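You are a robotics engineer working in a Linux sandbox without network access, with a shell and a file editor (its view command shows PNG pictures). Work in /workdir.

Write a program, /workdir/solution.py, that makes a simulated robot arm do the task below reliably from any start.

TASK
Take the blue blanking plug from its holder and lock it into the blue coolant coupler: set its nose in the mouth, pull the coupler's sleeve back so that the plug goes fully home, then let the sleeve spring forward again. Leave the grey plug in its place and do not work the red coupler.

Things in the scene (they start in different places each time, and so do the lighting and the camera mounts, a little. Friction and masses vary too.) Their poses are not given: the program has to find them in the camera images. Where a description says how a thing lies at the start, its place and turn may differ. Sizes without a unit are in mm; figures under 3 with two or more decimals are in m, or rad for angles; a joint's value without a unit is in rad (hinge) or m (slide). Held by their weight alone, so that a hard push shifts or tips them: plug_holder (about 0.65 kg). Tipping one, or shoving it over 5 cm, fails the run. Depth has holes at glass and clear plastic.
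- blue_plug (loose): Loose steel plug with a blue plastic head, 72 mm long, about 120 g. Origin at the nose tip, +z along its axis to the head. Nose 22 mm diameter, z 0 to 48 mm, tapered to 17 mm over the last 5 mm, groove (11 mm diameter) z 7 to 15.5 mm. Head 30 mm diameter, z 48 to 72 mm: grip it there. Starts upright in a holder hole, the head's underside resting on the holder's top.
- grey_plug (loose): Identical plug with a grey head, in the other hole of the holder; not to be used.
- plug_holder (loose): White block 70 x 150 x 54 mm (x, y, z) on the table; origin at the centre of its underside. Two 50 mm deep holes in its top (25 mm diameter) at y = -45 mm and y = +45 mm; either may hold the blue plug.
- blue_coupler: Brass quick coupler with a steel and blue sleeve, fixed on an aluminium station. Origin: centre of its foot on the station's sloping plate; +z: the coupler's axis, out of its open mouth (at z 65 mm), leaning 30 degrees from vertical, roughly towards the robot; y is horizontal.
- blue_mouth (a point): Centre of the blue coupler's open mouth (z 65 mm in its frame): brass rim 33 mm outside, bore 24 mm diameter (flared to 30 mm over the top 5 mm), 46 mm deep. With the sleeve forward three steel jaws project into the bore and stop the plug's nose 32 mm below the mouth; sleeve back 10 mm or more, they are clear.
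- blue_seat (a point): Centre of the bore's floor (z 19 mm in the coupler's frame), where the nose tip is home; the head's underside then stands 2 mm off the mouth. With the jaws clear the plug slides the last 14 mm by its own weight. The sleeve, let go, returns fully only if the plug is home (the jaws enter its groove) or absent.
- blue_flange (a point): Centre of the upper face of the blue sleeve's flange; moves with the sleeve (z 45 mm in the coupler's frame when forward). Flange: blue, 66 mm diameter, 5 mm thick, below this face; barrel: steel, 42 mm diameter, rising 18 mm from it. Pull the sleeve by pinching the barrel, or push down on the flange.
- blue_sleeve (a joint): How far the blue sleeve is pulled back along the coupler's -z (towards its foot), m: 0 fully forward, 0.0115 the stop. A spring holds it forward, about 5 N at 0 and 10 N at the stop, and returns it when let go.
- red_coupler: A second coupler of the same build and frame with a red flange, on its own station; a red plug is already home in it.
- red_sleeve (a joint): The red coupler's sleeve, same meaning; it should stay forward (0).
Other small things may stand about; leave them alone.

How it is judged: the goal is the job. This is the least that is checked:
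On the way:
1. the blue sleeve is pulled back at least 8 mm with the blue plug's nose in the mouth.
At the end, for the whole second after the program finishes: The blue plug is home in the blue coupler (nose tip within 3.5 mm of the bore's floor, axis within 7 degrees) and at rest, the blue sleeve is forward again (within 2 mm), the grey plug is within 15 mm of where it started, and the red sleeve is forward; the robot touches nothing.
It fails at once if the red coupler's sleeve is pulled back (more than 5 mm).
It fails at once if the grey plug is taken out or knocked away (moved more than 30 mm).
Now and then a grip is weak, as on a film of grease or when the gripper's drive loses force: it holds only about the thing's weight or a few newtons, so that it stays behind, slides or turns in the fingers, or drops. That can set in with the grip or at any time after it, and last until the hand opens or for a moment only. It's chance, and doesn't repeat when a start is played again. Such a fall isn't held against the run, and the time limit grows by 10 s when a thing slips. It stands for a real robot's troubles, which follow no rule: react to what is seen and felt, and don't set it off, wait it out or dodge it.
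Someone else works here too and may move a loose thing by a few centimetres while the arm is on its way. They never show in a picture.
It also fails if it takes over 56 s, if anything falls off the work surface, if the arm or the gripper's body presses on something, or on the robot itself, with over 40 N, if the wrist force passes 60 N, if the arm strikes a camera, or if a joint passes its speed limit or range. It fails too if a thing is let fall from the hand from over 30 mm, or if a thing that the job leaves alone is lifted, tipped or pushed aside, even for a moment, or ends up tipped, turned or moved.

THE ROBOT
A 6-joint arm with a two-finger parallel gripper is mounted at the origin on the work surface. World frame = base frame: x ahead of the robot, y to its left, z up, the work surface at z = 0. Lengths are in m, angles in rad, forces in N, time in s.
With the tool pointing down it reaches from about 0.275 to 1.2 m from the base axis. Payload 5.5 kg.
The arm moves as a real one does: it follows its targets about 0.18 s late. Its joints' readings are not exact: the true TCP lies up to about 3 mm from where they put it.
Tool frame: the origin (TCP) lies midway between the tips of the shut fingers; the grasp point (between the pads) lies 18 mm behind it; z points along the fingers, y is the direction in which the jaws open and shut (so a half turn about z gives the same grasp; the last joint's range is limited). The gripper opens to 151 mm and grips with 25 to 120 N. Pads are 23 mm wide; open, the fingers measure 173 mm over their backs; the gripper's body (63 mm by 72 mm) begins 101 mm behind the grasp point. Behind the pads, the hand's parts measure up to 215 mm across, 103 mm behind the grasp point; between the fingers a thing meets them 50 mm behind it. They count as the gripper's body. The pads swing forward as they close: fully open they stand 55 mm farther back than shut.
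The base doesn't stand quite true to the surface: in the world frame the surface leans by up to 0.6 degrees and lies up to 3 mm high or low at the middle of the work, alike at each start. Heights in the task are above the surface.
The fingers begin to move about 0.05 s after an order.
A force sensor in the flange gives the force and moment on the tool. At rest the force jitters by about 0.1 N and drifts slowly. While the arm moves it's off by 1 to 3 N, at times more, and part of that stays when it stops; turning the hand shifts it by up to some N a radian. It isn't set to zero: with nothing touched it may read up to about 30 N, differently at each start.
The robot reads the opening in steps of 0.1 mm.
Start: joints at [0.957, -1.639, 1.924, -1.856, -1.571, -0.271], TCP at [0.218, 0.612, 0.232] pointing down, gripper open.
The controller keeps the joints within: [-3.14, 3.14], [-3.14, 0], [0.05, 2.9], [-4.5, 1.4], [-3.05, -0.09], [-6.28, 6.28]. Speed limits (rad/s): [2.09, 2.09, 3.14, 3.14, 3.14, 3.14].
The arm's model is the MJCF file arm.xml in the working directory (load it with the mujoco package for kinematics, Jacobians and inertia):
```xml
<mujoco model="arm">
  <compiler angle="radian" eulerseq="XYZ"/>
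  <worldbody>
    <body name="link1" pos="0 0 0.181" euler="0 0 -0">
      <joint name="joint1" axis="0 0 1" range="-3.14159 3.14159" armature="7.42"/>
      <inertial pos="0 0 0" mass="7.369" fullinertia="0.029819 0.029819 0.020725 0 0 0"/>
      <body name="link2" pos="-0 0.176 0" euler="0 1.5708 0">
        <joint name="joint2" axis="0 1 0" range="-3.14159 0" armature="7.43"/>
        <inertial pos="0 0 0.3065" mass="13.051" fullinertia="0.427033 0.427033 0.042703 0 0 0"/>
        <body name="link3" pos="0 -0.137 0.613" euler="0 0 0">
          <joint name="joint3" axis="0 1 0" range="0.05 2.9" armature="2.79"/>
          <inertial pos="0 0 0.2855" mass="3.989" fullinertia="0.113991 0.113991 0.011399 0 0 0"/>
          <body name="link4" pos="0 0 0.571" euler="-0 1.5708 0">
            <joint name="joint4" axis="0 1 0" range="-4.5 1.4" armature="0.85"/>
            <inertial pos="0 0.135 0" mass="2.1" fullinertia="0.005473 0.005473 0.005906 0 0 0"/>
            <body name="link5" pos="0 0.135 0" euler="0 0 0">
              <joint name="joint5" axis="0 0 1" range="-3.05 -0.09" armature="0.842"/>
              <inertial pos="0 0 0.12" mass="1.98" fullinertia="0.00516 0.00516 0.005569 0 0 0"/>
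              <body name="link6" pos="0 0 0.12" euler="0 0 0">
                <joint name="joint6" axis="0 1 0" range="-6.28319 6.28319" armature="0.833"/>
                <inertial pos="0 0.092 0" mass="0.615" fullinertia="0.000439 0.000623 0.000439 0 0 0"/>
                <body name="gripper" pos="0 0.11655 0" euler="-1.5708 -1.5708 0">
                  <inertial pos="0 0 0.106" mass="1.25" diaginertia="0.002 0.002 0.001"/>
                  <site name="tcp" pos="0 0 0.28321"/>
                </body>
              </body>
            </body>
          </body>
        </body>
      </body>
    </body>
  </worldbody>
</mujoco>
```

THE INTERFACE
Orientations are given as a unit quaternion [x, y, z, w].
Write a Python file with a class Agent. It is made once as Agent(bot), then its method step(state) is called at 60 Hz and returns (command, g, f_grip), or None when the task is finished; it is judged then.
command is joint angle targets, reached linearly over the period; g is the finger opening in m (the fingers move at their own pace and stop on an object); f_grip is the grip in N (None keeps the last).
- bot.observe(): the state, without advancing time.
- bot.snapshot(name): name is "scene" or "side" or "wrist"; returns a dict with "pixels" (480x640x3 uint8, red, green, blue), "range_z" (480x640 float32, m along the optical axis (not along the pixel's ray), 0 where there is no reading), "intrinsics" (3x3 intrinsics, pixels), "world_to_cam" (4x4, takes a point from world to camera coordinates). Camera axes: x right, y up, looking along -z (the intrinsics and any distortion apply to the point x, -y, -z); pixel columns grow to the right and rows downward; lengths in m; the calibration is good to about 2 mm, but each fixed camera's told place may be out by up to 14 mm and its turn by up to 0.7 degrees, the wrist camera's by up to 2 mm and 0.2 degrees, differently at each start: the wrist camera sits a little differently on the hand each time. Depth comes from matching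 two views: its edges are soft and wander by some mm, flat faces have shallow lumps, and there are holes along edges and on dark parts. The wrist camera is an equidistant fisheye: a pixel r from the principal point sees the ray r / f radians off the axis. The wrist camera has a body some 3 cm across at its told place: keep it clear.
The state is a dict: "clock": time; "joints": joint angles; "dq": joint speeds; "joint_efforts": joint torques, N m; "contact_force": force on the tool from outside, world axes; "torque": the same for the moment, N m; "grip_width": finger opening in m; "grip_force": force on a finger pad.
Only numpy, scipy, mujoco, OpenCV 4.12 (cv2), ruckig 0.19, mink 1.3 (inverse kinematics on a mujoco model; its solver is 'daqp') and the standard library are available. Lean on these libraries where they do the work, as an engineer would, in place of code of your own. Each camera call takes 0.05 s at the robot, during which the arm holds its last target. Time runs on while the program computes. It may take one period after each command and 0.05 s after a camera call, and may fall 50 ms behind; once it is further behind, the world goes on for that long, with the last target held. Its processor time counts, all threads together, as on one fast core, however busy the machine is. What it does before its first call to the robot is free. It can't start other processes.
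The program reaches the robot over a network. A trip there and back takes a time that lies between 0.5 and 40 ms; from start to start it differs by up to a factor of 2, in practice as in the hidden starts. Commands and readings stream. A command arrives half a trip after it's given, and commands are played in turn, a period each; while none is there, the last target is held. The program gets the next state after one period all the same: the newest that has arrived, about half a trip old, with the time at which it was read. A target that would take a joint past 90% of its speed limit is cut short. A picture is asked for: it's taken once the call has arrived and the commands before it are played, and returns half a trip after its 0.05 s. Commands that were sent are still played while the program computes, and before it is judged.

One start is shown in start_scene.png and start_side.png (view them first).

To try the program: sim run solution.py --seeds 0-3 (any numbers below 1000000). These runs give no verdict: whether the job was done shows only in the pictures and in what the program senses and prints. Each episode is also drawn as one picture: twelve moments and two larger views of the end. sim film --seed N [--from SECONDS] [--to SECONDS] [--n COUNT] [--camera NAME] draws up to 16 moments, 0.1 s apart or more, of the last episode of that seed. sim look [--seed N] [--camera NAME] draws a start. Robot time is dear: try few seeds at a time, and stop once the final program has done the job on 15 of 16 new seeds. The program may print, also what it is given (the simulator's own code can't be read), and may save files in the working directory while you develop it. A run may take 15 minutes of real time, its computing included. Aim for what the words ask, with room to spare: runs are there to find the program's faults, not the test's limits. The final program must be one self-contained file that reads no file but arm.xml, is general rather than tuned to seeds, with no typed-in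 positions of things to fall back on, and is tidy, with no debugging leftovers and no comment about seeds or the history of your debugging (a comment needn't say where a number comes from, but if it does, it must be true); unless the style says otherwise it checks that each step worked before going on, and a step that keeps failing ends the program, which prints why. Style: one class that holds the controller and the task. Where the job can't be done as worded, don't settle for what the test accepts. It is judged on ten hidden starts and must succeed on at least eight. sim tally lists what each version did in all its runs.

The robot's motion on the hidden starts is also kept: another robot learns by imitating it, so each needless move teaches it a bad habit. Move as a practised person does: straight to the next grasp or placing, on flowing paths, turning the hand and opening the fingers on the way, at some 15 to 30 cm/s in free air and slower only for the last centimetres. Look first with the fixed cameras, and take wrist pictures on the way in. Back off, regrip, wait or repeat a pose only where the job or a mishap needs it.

View /workdir/start_scene.png

View /workdir/start_side.png

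```bash
cd /workdir; ls -la; cat arm.xml; sim --help; nproc; python -V; pip list 2>/dev/null
```

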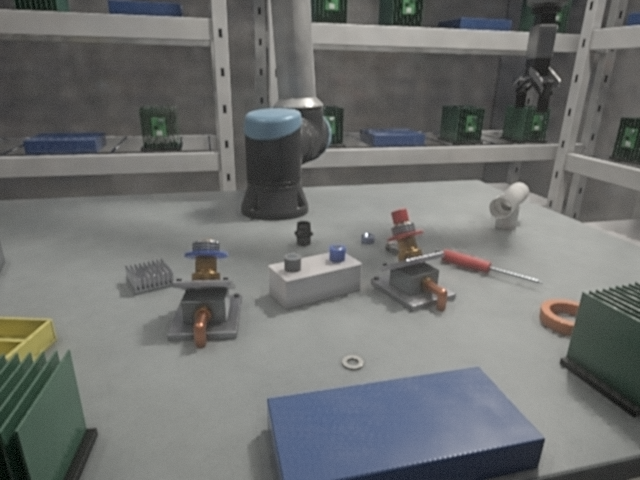

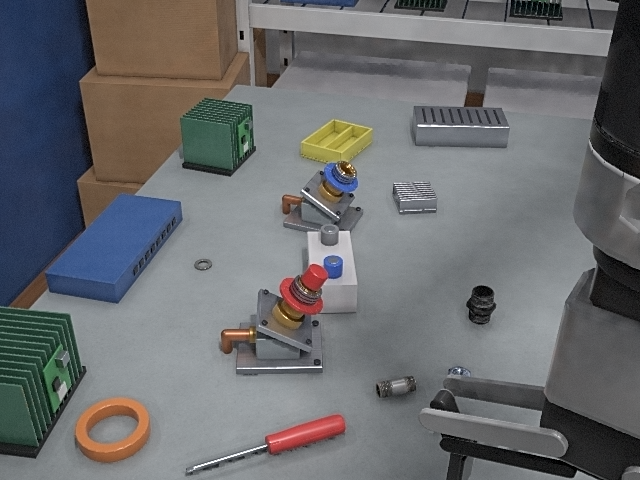

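```text
total 832
drwxr-xr-x  3 agent agent   4096 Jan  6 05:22 .
drwxr-xr-x 23 root  root    4096 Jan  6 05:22 ..
-rw-r--r--  1 agent agent   1917 Jan  1  1970 arm.xml
drwxr-xr-x  2 agent agent   4096 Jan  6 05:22 pics
-rw-r--r--  1 agent agent 393199 Jan  1  1970 start_scene.png
-rw-r--r--  1 agent agent 439664 Jan  1  1970 start_side.png
<mujoco model="arm">
  <compiler angle="radian" eulerseq="XYZ"/>
  <worldbody>
    <body name="link1" pos="0 0 0.181" euler="0 0 -0">
      <joint name="joint1" axis="0 0 1" range="-3.14159 3.14159" armature="7.42"/>
      <inertial pos="0 0 0" mass="7.369" fullinertia="0.029819 0.029819 0.020725 0 0 0"/>
      <body name="link2" pos="-0 0.176 0" euler="0 1.5708 0">
        <joint name="joint2" axis="0 1 0" range="-3.14159 0" armature="7.43"/>
        <inertial pos="0 0 0.3065" mass="13.051" fullinertia="0.427033 0.427033 0.042703 0 0 0"/>
        <body name="link3" pos="0 -0.137 0.613" euler="0 0 0">
          <joint name="joint3" axis="0 1 0" range="0.05 2.9" armature="2.79"/>
          <inertial pos="0 0 0.2855" mass="3.989" fullinertia="0.113991 0.113991 0.011399 0 0 0"/>
          <body name="link4" pos="0 0 0.571" euler="-0 1.5708 0">
            <joint name="joint4" axis="0 1 0" range="-4.5 1.4" armature="0.85"/>
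            <inertial pos="0 0.135 0" mass="2.1" fullinertia="0.005473 0.005473 0.005906 0 0 0"/>
            <body name="link5" pos="0 0.135 0" euler="0 0 0">
              <joint name="joint5" axis="0 0 1" range="-3.05 -0.09" armature="0.842"/>
              <inertial pos="0 0 0.12" mass="1.98" fullinertia="0.00516 0.00516 0.005569 0 0 0"/>
              <body name="link6" pos="0 0 0.12" euler="0 0 0">
                <joint name="joint6" axis="0 1 0" range="-6.28319 6.28319" armature="0.833"/>
                <inertial pos="0 0.092 0" mass="0.615" fullinertia="0.000439 0.000623 0.000439 0 0 0"/>
                <body name="gripper" pos="0 0.11655 0" euler="-1.5708 -1.5708 0">
                  <inertial pos="0 0 0.106" mass="1.25" diaginertia="0.002 0.002 0.001"/>
                  <site name="tcp" pos="0 0 0.28321"/>
                </body>
              </body>
            </body>
          </body>
        </body>
      </body>
    </body>
  </worldbody>
</mujoco>usage: sim [-h] {run,look,film,tally} ...

positional arguments:
  {run,look,film,tally}

options:
  -h, --help            show this help message and exit
4
Python 3.13.15
```

```bash
cd /workdir; for c in run look film tally; do sim $c --help; done; ls pics; sim tally; python -c "import matplotlib" ; python -c "import PIL"
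```

```bash
cd /workdir; sim look --seed 1 --camera wrist; sim look --seed 1; sim look --seed 2;  ls pics
```

```text
usage: sim run [-h] [--seeds SEEDS] [--film] program

positional arguments:
  program

options:
  -h, --help     show this help message and exit
  --seeds SEEDS
  --film
usage: sim look [-h] [--seed SEED] [--camera CAMERA]

options:
  -h, --help       show this help message and exit
  --seed SEED
  --camera CAMERA
usage: sim film [-h] [--seed SEED] [--from START] [--to STOP] [--n N]
                [--camera CAMERA]

options:
  -h, --help       show this help message and exit
  --seed SEED
  --from START
  --to STOP
  --n N
  --camera CAMERA
usage: sim tally [-h] [program]

positional arguments:
  program

options:
  -h, --help  show this help message and exit
no runs yet
Traceback (most recent call last):
  File "<string>", line 1, in <module>
    import matplotlib
ModuleNotFoundError: No module named 'matplotlib'
```

```text
picture: /workdir/pics/look_1.png
picture: /workdir/pics/look_2.png
picture: /workdir/pics/look_3.png
look_1.png
look_2.png
look_3.png
```

View /workdir/pics/look_1.png

View /workdir/pics/look_2.png

View /workdir/pics/look_3.png

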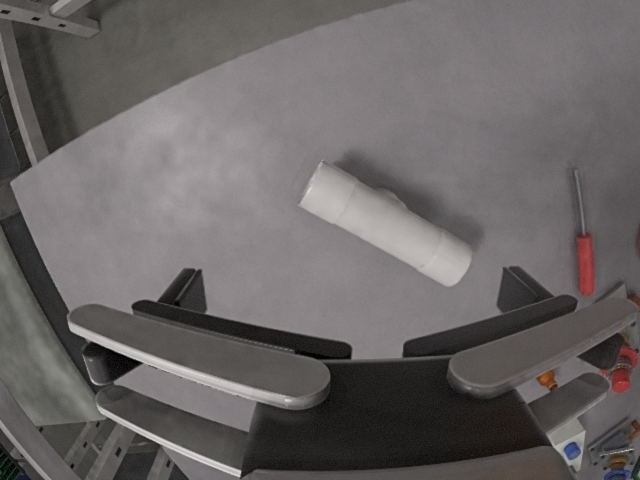

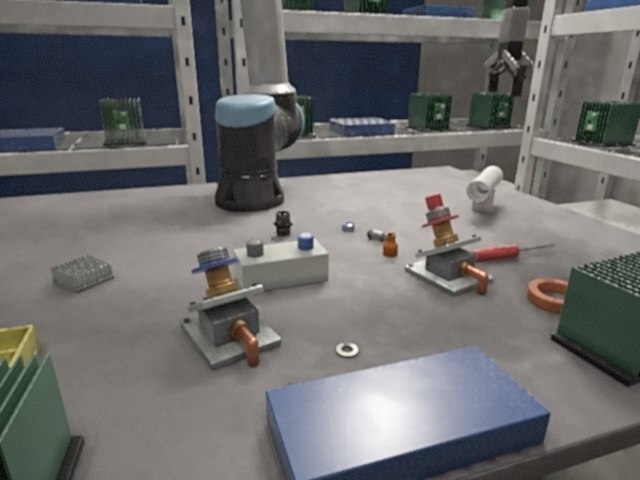

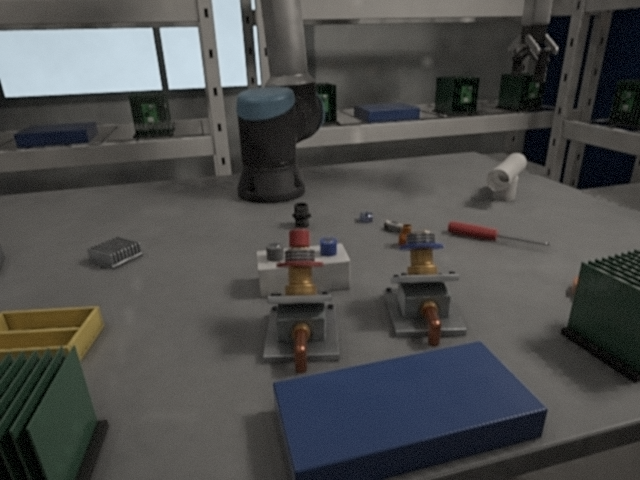

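```bash
mkdir -p /workdir/dev/data; cd /workdir; cat > dev/grab.py <<'E'
import pickle, time, os, numpy as np
class Agent:
    def __init__(s, bot):
        s.bot=bot
    def step(s, st):
        d={n:s.bot.snapshot(n) for n in ("scene","side","wrist")}
        d["state"]=st; d["after"]=s.bot.observe()
        f="/workdir/dev/data/start_%d.pkl"%time.time_ns()
        pickle.dump(d,open(f,"wb")); print(f, os.getcwd())
        np.set_printoptions(precision=4,suppress=True)
        print(st); print(d["after"]["clock"])
        for n in ("scene","side","wrist"):
            print(n,{k:v for k,v in d[n].items() if k not in("pixels","range_z")})
        return None
E
time sim run dev/grab.py --seeds 0-1; ls dev/data
```

```text
seed 0: ran (1.47 s)
  peaks (forces smoothed over 0.04 s; joint_speed as a share of its limit): {'wrist_N': 0.05, 'joint_speed': 0.0}
  printed:
    /workdir/dev/data/start_1799213037867591967.pkl /workdir
    {'clock': 0.0, 'joints': array([ 0.957 , -1.6387,  1.9242, -1.8563, -1.5708, -0.271 ]), 'dq': array([ 0.0006, -0.0003, -0.0008, -0.0006, -0.0006,  0.0001]), 'joint_efforts': array([  0.2965, -40.4698, -47.137 ,  -4.5357,   0.0197,   0.0087]), 'contact_force': array([  4.1924,   7.6119, -12.7215]), 'torque': array([ 0.1866, -0.2448, -0.0845]), 'grip_force': 0.0, 'grip_width': 0.150756}
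    0.175
    scene {'intrinsics': array([[451.6425,   0.    , 321.4598],
           [  0.    , 451.6425, 242.0296],
           [  0.    ,   0.    ,   1.    ]]), 'world_to_cam': array([[ 0.2825,  0.9592,  0.013 , -0.1674],
           [-0.3969,  0.1046,  0.9119,  0.1303],
           [ 0.8733, -0.2628,  0.4102, -1.2537],
           [ 0.    ,  0.    ,  0.    ,  1.    ]])}
    side {'intrinsics': array([[740.3331,   0.    , 314.3821],
           [  0.    , 740.3331, 234.3546],
           [  0.    ,   0.    ,   1.    ]]), 'world_to_cam': array([[-0.9646, -0.2633,  0.0157,  0.5429],
           [ 0.1527, -0.5092,  0.847 , -0.1545],
           [-0.215 ,  0.8194,  0.5313, -1.0704],
           [ 0.    ,  0.    ,  0.    ,  1.    ]])}
    wrist {'intrinsics': array([[384.3629,   0.    , 319.3052],
           [  0.    , 384.3629, 234.0251],
           [  0.    ,   0.    ,   1.    ]]), 'world_to_cam': array([[ 0.9421, -0.3353,  0.0009,  0.0178],
           [ 0.3196,  0.8975, -0.3039, -0.5591],
           [ 0.1011,  0.2866,  0.9527, -0.6561],
           [ 0.    ,  0.    ,  0.    ,  1.    ]])}
seed 1: ran (1.48 s)
  peaks (forces smoothed over 0.04 s; joint_speed as a share of its limit): {'wrist_N': 0.05, 'joint_speed': 0.0}
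  printed:
    /workdir/dev/data/start_1799213036953897651.pkl /workdir
    {'clock': 0.0, 'joints': array([ 0.957 , -1.6387,  1.9242, -1.8563, -1.5708, -0.271 ]), 'dq': array([-0.    ,  0.0002, -0.0007, -0.0003,  0.0012,  0.0009]), 'joint_efforts': array([  0.3013, -40.4985, -47.1261,  -4.5325,   0.0439,   0.0204]), 'contact_force': array([ 1.0104, -7.5745, -3.289 ]), 'torque': array([-0.0785,  0.0302, -0.0863]), 'grip_force': 0.0, 'grip_width': 0.150756}
    0.1833
    scene {'intrinsics': array([[451.6425,   0.    , 321.4598],
           [  0.    , 451.6425, 242.0296],
           [  0.    ,   0.    ,   1.    ]]), 'world_to_cam': array([[ 0.3171,  0.9482,  0.0166, -0.1954],
           [-0.3572,  0.1032,  0.9283,  0.1232],
           [ 0.8786, -0.3003,  0.3714, -1.2457],
           [ 0.    ,  0.    ,  0.    ,  1.    ]])}
    side {'intrinsics': array([[740.3331,   0.    , 314.3821],
           [  0.    , 740.3331, 234.3546],
           [  0.    ,   0.    ,   1.    ]]), 'world_to_cam': array([[-0.9718, -0.2346, -0.0212,  0.5469],
           [ 0.108 , -0.5238,  0.845 , -0.1311],
           [-0.2094,  0.8189,  0.5344, -1.0932],
           [ 0.    ,  0.    ,  0.    ,  1.    ]])}
    wrist {'intrinsics': array([[384.3629,   0.    , 319.3052],
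           [  0.    , 384.3629, 234.0251],
           [  0.    ,   0.    ,   1.    ]]), 'world_to_cam': array([[ 0.9421, -0.3353,  0.0009,  0.0178],
           [ 0.3196,  0.8975, -0.3039, -0.5591],
           [ 0.1011,  0.2866,  0.9527, -0.6561],
           [ 0.    ,  0.    ,  0.    ,  1.    ]])}
2 run
start_1799213036953897651.pkl
start_1799213037867591967.pkl

real	0m4.044s
user	0m0.027s
sys	0m0.000s
```

```bash
cd /workdir; sim run dev/grab.py --seeds 2-13 | grep -E "^seed|pkl" | paste - - | awk '{print $2,$6}' | while read s f; do mv $f dev/data/s${s%:}.pkl; done; mv dev/data/start_1799213037867591967.pkl dev/data/s0.pkl; mv dev/data/start_1799213036953897651.pkl dev/data/s1.pkl; ls dev/data
cat > dev/v1.py <<'E'
import pickle,cv2,numpy as np
for cam in ("scene","side"):
    ims=[cv2.resize(pickle.load(open(f"dev/data/s{i}.pkl","rb"))[cam]["pixels"][:,:,::-1],(480,360),interpolation=cv2.INTER_AREA) for i in range(2,14)]
    cv2.imwrite(f"dev/{cam}.png",np.vstack([np.hstack(ims[i*4:i*4+4]) for i in range(3)]))
d=pickle.load(open("dev/data/s0.pkl","rb"))
o=[]
for c,(a,b) in (("scene",(.4,1.4)),("side",(.4,1.4)),("wrist",(.05,.6))):
    z=d[c]["range_z"]; v=cv2.applyColorMap(np.clip((z-a)/(b-a)*255,0,255).astype(np.uint8),cv2.COLORMAP_TURBO); v[z==0]=0
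    o.append(np.vstack([d[c]["pixels"][:,:,::-1],v]))
    print(c,np.linalg.inv(d[c]["world_to_cam"])[:3,3], z[z>0].min())
cv2.imwrite("dev/d.png",np.hstack(o))
E
python dev/v1.py
```

```text
s0.pkl
s1.pkl
s10.pkl
s11.pkl
s12.pkl
s13.pkl
s2.pkl
s3.pkl
s4.pkl
s5.pkl
s6.pkl
s7.pkl
s8.pkl
s9.pkl
scene [ 1.19390335 -0.18257103  0.39762626] 0.3331528
side [0.31708991 0.94141131 0.69111143] 0.30690917
wrist [0.22828475 0.69576116 0.45509916] 0.05158392
```

View /workdir/dev/scene.png

View /workdir/dev/side.png

View /workdir/dev/d.png

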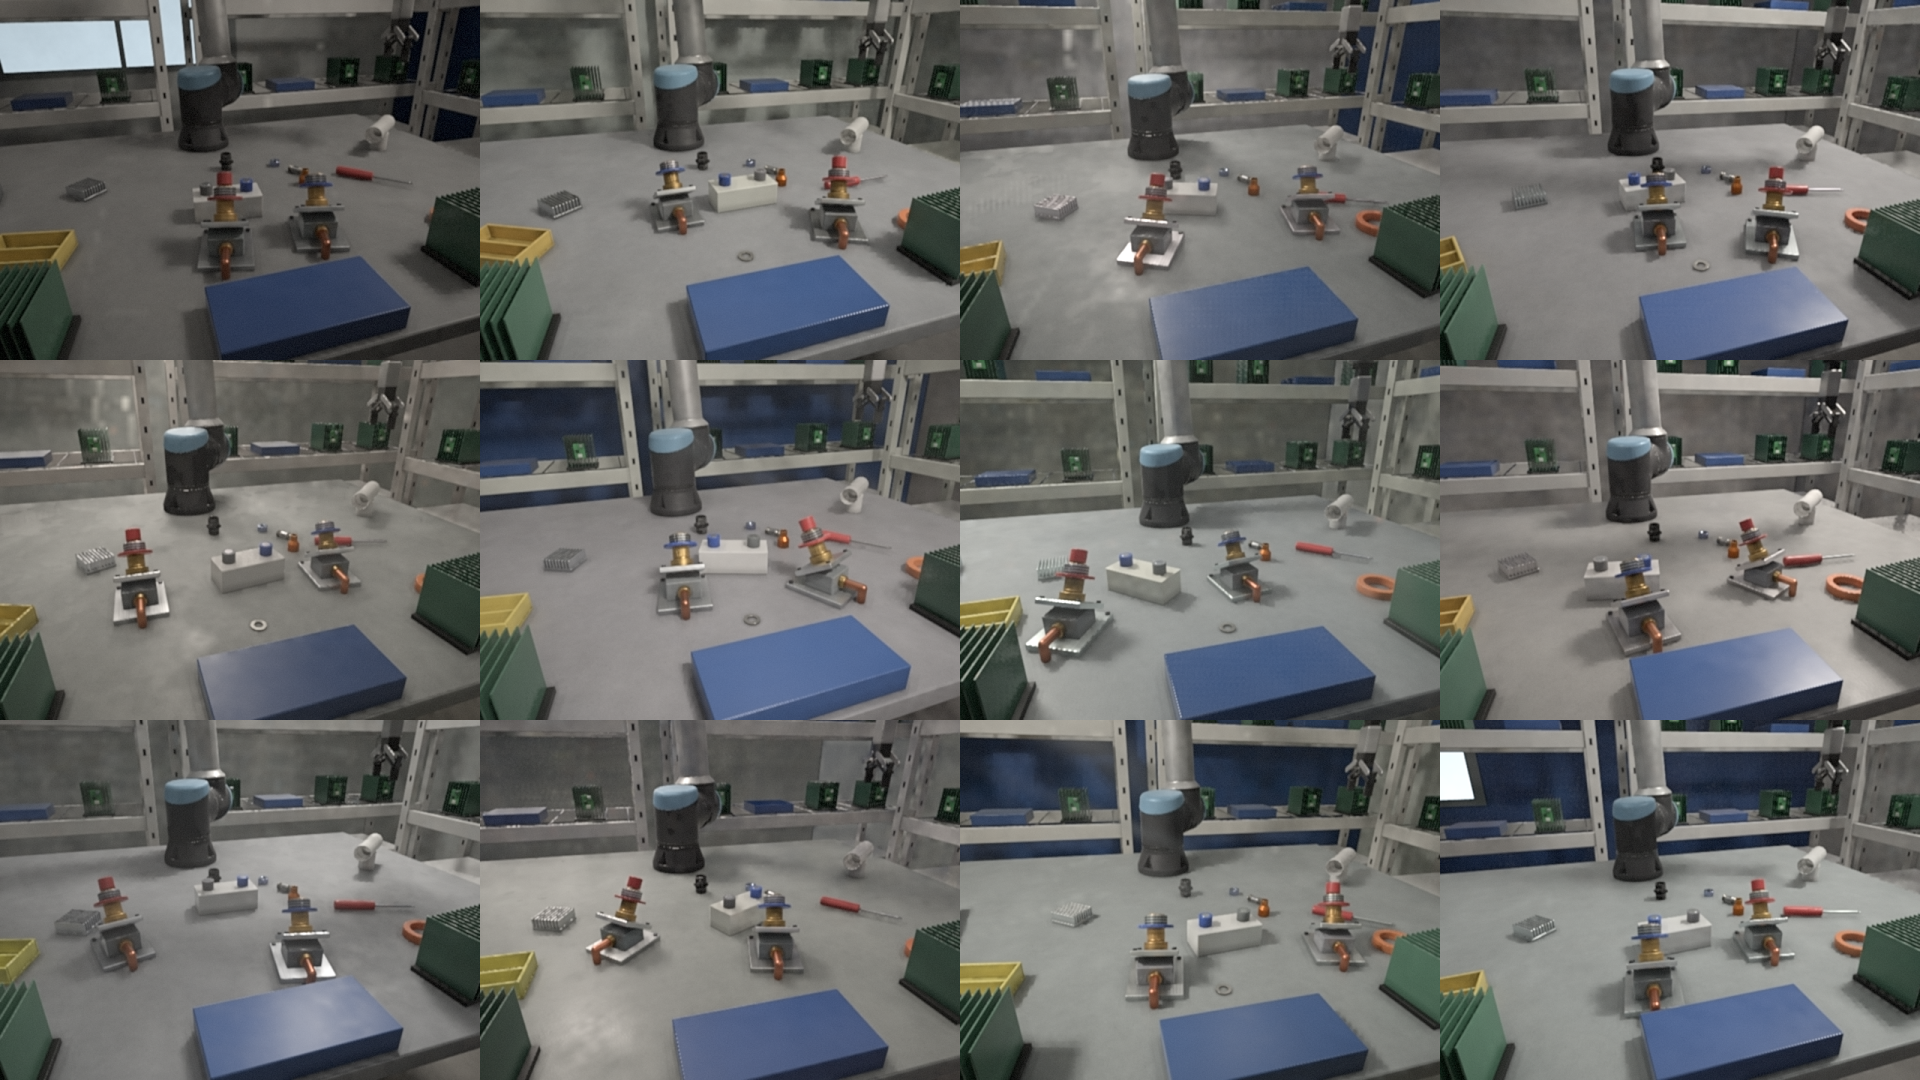

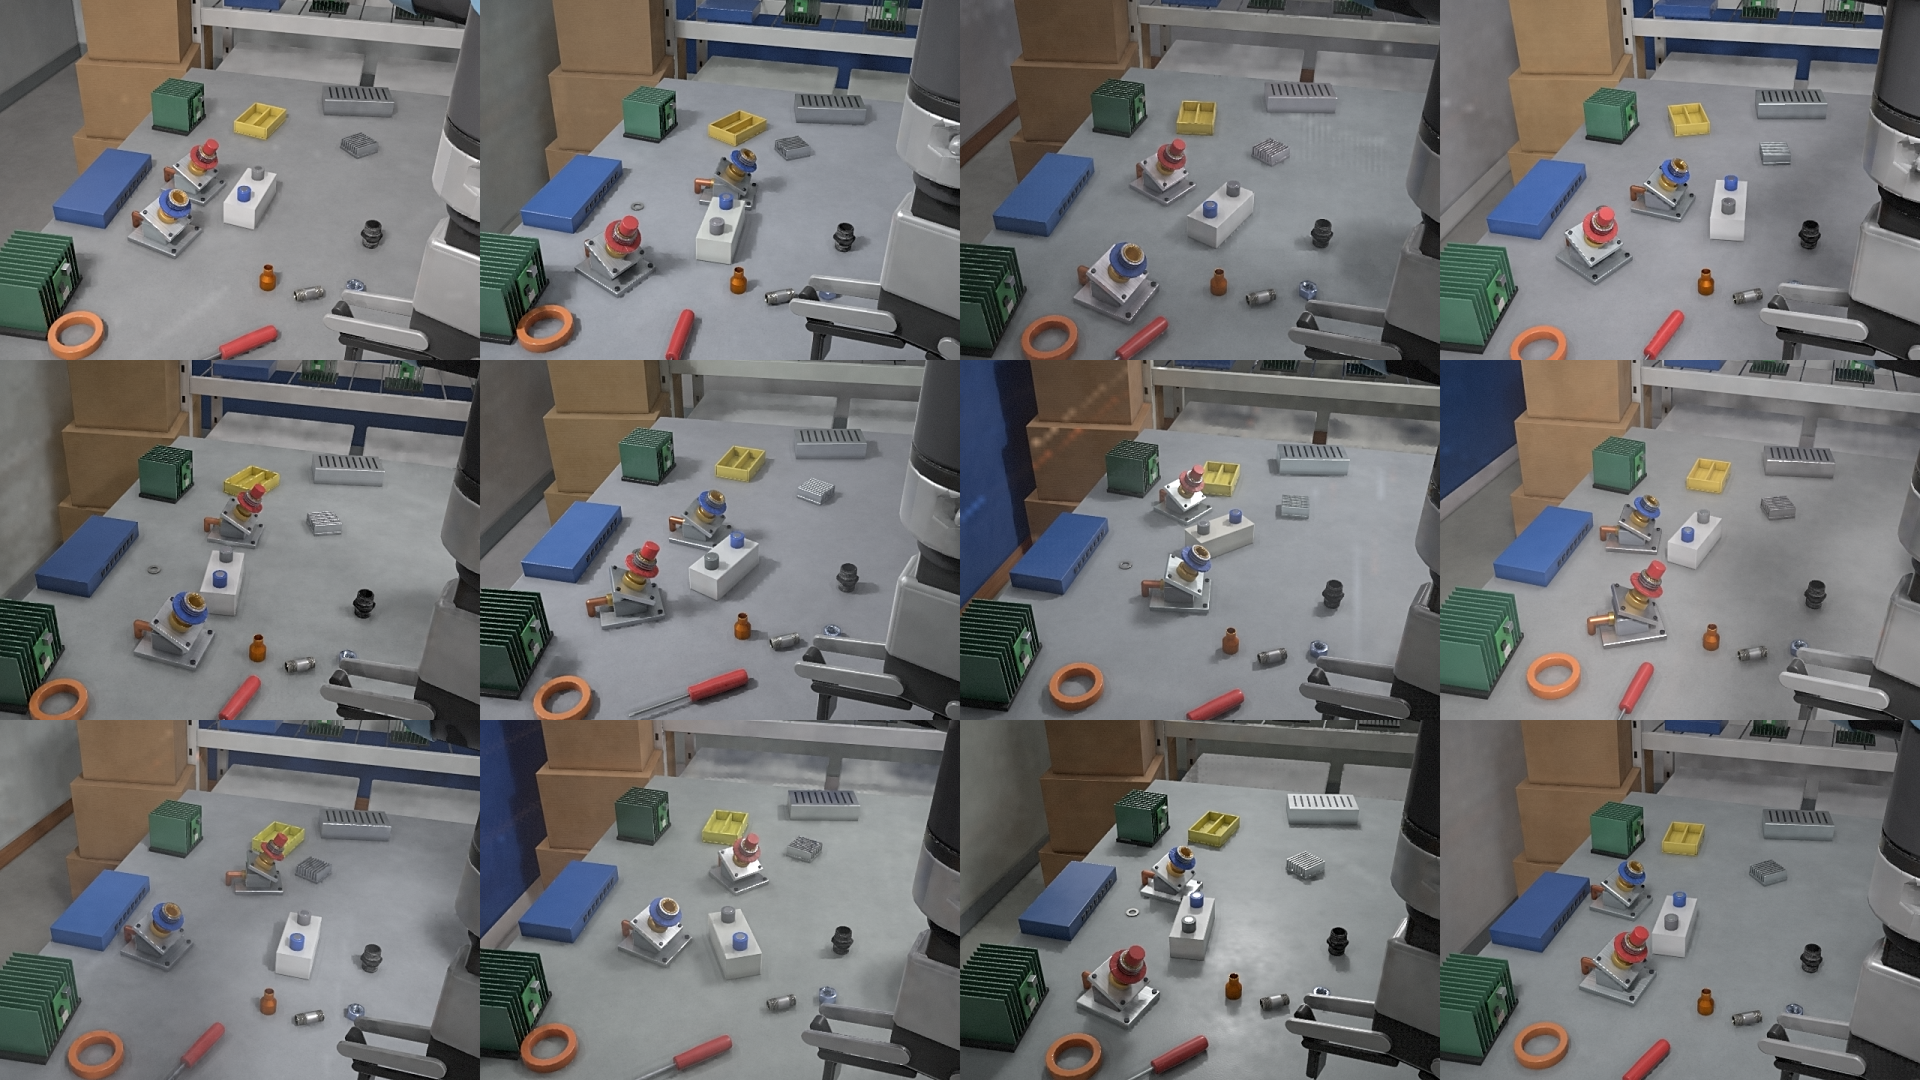

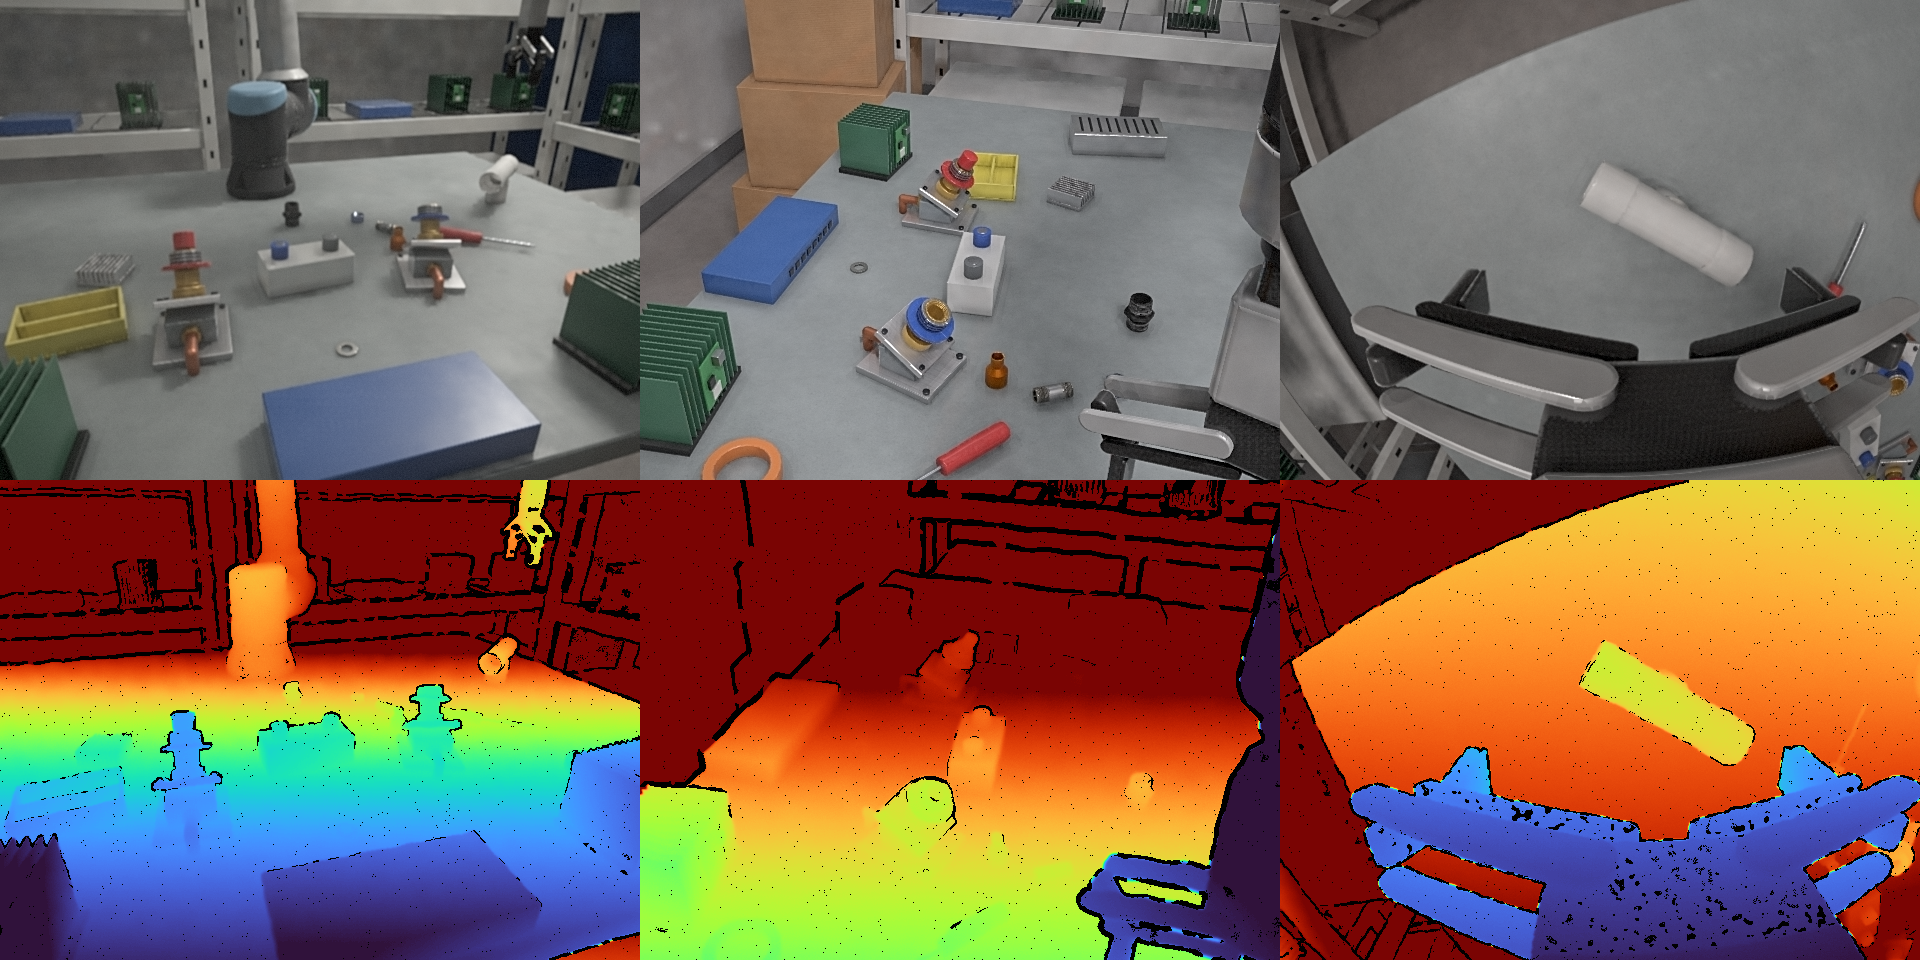

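```bash
cd /workdir; cat > dev/com.py <<'E'
import pickle,cv2,numpy as np,mujoco
np.set_printoptions(precision=4,suppress=True,linewidth=200)
m=mujoco.MjModel.from_xml_path("/workdir/arm.xml"); dd=mujoco.MjData(m)
def fk(q):
    dd.qpos[:]=q; mujoco.mj_kinematics(m,dd); T=np.eye(4); T[:3,:3]=dd.site_xmat[0].reshape(3,3); T[:3,3]=dd.site_xpos[0]; return T
def cloud(s,fish):
    K=s["intrinsics"]; v,u=np.mgrid[:480,:640]; x=(u-K[0,2])/K[0,0]; y=(v-K[1,2])/K[1,1]
    if fish:
        r=np.hypot(x,y)+1e-9; k=np.tan(r)/r; x=x*k;y=y*k
    z=s["range_z"]; P=np.stack([x*z,-y*z,-z],-1); T=np.linalg.inv(s["world_to_cam"])
    return P@T[:3,:3].T+T[:3,3]
E
cat > dev/v2.py <<'E'
from com import *
for i in range(14):
    d=pickle.load(open(f"data/s{i}.pkl","rb"))
    for c in ("side","scene"):
        s=d[c]; P=cloud(s,False); hsv=cv2.cvtColor(s["pixels"],cv2.COLOR_RGB2HSV)
        M=(hsv[...,0]>100)&(hsv[...,0]<130)&(hsv[...,1]>90)&(hsv[...,2]>30)&(s["range_z"]>0)&(P[...,0]>.25)&(P[...,2]>-.02)&(P[...,2]<.3)&(abs(P[...,1])<.6)
        n,L,st,_=cv2.connectedComponentsWithStats(M.astype(np.uint8))
        for k in range(1,n):
            if 20<st[k,4]<2000:
                p=P[L==k]; print(i,c,st[k,4],np.median(p,0),np.percentile(p,95,0)-np.percentile(p,5,0),np.median(hsv[L==k],0))
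T=fk(d["state"]["joints"]); print(T); print(np.linalg.inv(T)@np.linalg.inv(d["wrist"]["world_to_cam"]))
P=cloud(d["wrist"],True); P=(P-T[:3,3])@T[:3,:3]; ok=(d["wrist"]["range_z"]>0)&(d["wrist"]["range_z"]<.25); p=P[ok]; col=d["wrist"]["pixels"][ok]
im=np.full((900,1700,3),255,np.uint8)
for q,c in zip(p,col):
    cv2.circle(im,(int(500+q[1]*4000),int(850+q[2]*4000)),1,[int(x) for x in c],-1); cv2.circle(im,(int(1350+q[0]*4000),int(850+q[2]*4000)),1,[int(x) for x in c],-1)
for k in range(0,22): cv2.line(im,(0,850-k*40),(1700,850-k*40),(255,200,200)); cv2.putText(im,str(k*10),(0,850-k*40),0,.5,(0,0,0))
cv2.line(im,(500,0),(500,900),(0,0,255));cv2.line(im,(1350,0),(1350,900),(0,0,255))
cv2.imwrite("d.png",im)
E
cd dev; python v2.py
```

View /workdir/dev/d.png

```text
0 side 244 [ 0.5287 -0.0376  0.0541] [0.0234 0.0304 0.0194] [113. 137. 132.]
0 side 926 [0.5396 0.234  0.0874] [0.051  0.0437 0.0309] [112. 149. 154.]
0 scene 90 [ 0.5464 -0.0592  0.087 ] [0.0076 0.0181 0.011 ] [113.  99.  93.]
0 scene 22 [ 0.8315 -0.0249  0.054 ] [0.0102 0.0042 0.0017] [111.  91. 142.]
1 side 322 [ 0.6117 -0.1403  0.0965] [0.0513 0.0592 0.0407] [112.  133.  134.5]
1 side 280 [0.4868 0.0188 0.0636] [0.0236 0.0246 0.0216] [111.  133.  171.5]
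1 scene 112 [0.509  0.006  0.0599] [0.0067 0.0187 0.0153] [112.  114.5  95. ]
1 scene 37 [ 0.6456 -0.17    0.1013] [0.011  0.0133 0.0062] [113.  99.  98.]
2 side 250 [0.5587 0.0375 0.0657] [0.0244 0.0217 0.0203] [113.  128.5 160. ]
2 side 683 [0.6727 0.1549 0.095 ] [0.0501 0.0557 0.0417] [113. 128. 159.]
2 scene 133 [0.5547 0.0139 0.0633] [0.0077 0.0187 0.0166] [114. 116.  64.]
2 scene 23 [0.6654 0.1089 0.105 ] [0.0183 0.0083 0.0076] [116.  99.  58.]
3 side 328 [ 0.508  -0.0805  0.1095] [0.047  0.0492 0.0347] [112. 136. 119.]
3 side 275 [0.517  0.0371 0.0787] [0.0255 0.0322 0.021 ] [112. 126. 150.]
3 scene 118 [0.5318 0.0186 0.0615] [0.0132 0.0167 0.0161] [112.  117.   99.5]
4 side 248 [0.4984 0.0554 0.0572] [0.0249 0.024  0.0192] [113. 106. 115.]
4 side 824 [0.6028 0.2743 0.0876] [0.0505 0.0396 0.0312] [113. 107. 110.]
4 scene 39 [0.5071 0.0441 0.0809] [0.0045 0.0115 0.0099] [113.  96.  93.]
4 scene 122 [0.9336 0.098  0.0179] [0.0018 0.0395 0.008 ] [109.   96.   43.5]
4 scene 32 [0.9336 0.0694 0.0186] [0.0015 0.0078 0.0085] [109.5  98.5  44. ]
4 scene 247 [0.9339 0.0346 0.0185] [0.0018 0.0475 0.0109] [110.  97.  46.]
4 scene 48 [ 0.934  -0.0103  0.0266] [0.0016 0.0124 0.0086] [110.  94.  53.]
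5 side 506 [ 0.5704 -0.0269  0.0959] [0.0528 0.0483 0.0345] [112. 142. 158.]
5 side 264 [ 0.4501 -0.0611  0.0639] [0.0241 0.0392 0.0228] [113.  136.5 152. ]
5 scene 137 [ 0.4665 -0.0815  0.0724] [0.011  0.0195 0.0179] [113. 119.  93.]
5 scene 39 [ 0.5919 -0.0678  0.1136] [0.014  0.0157 0.006 ] [115.  96.  85.]
5 scene 21 [0.9424 0.1156 0.0185] [0.0017 0.0069 0.0088] [112.  96.  44.]
6 side 294 [0.5516 0.0994 0.076 ] [0.023  0.0311 0.0204] [113. 124. 105.]
6 side 768 [0.5698 0.2457 0.1067] [0.048  0.0472 0.0349] [113. 142. 123.]
6 scene 23 [0.8396 0.0966 0.0448] [0.0097 0.015  0.0013] [111.  92.  96.]
6 scene 88 [0.8467 0.1095 0.0452] [0.0137 0.0301 0.0019] [111.  92.  96.]
6 scene 43 [0.8847 0.0999 0.0457] [0.0142 0.0115 0.0026] [110.  92.  92.]
6 scene 70 [0.9026 0.1177 0.0459] [0.0207 0.0114 0.0018] [110.  92.  90.]
6 scene 73 [0.9164 0.1219 0.0447] [0.0157 0.0118 0.0022] [110.  92.  90.]
6 scene 23 [0.9409 0.1203 0.0439] [0.0013 0.012  0.0046] [111.  94.  55.]
6 scene 28 [0.9417 0.0461 0.0433] [0.0015 0.0124 0.0036] [111.   94.5  54.5]
6 scene 23 [0.9416 0.0296 0.0431] [0.0012 0.0119 0.0046] [111.  94.  54.]
6 scene 23 [ 0.9429 -0.0666  0.0428] [0.0018 0.0122 0.0031] [111.  96.  53.]
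7 side 397 [ 0.5871 -0.0668  0.0953] [0.0572 0.0526 0.0312] [113. 124. 131.]
7 side 260 [0.5086 0.0146 0.0681] [0.0261 0.0223 0.0207] [113. 115. 149.]
7 scene 141 [ 0.5129 -0.0005  0.0719] [0.0094 0.0187 0.0169] [113. 111. 142.]
7 scene 36 [ 0.593  -0.1032  0.113 ] [0.0146 0.0109 0.0045] [114.  98. 134.]
8 side 91 [0.5559 0.0686 0.1145] [0.0181 0.0434 0.0162] [114.  97. 114.]
9 side 342 [ 0.6732 -0.0711  0.0752] [0.0512 0.0563 0.0408] [113. 117. 159.]
9 side 201 [ 0.566  -0.0349  0.0481] [0.0213 0.0169 0.0202] [113. 111. 151.]
9 scene 76 [ 0.5695 -0.0532  0.0706] [0.0819 0.0205 0.0337] [114. 108.  94.]
9 scene 28 [ 0.6844 -0.1107  0.1094] [0.0082 0.0123 0.0075] [114.5 100.   81.5]
10 side 561 [0.6862 0.131  0.0913] [0.0502 0.0397 0.0301] [112. 124. 130.]
10 side 256 [0.4226 0.0925 0.0635] [0.0234 0.0268 0.0201] [112. 110. 162.]
10 scene 1280 [ 0.8674 -0.1075  0.0442] [0.0568 0.0301 0.0026] [110.  94. 139.]
11 side 350 [0.6475 0.124  0.1096] [0.0422 0.0365 0.0283] [113.  98. 149.]
11 side 21 [0.6121 0.1004 0.0913] [0.0022 0.0203 0.013 ] [114.  95. 166.]
11 side 222 [0.478  0.1336 0.0789] [0.024  0.0228 0.0151] [113. 102. 139.]
11 scene 117 [0.4729 0.1095 0.0679] [0.009  0.0184 0.0166] [113. 116. 105.]
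12 side 409 [ 0.65   -0.0792  0.1047] [0.0496 0.0443 0.0318] [112. 128.  86.]
12 side 191 [0.5792 0.0275 0.0712] [0.0213 0.0225 0.0202] [113. 128.  91.]
12 scene 167 [0.5879 0.0029 0.057 ] [0.0093 0.0196 0.0174] [112. 118. 121.]
12 scene 25 [ 0.6644 -0.0977  0.1001] [0.0059 0.0162 0.004 ] [113.  96. 113.]
13 side 418 [ 0.6829 -0.0682  0.0974] [0.0463 0.0383 0.0308] [111. 143. 121.]
13 side 249 [ 0.5637 -0.0428  0.0701] [0.0224 0.0289 0.0226] [112. 137. 133.]
13 scene 40 [ 0.5767 -0.0538  0.0718] [0.0107 0.0185 0.0054] [112.  106.5 114.5]
13 scene 64 [ 0.7097 -0.0933  0.1098] [0.0194 0.0245 0.0092] [112.  100.5 104. ]
[[ 0.3361  0.9418  0.      0.2185]
 [ 0.9418 -0.3361 -0.      0.6122]
 [-0.      0.     -1.      0.232 ]
 [ 0.      0.      0.      1.    ]]
[[ 0.0009  0.9527  0.3039  0.082 ]
 [ 1.     -0.0006 -0.0011 -0.0189]
 [-0.0009  0.3039 -0.9527 -0.2231]
 [ 0.      0.      0.      1.    ]]
```

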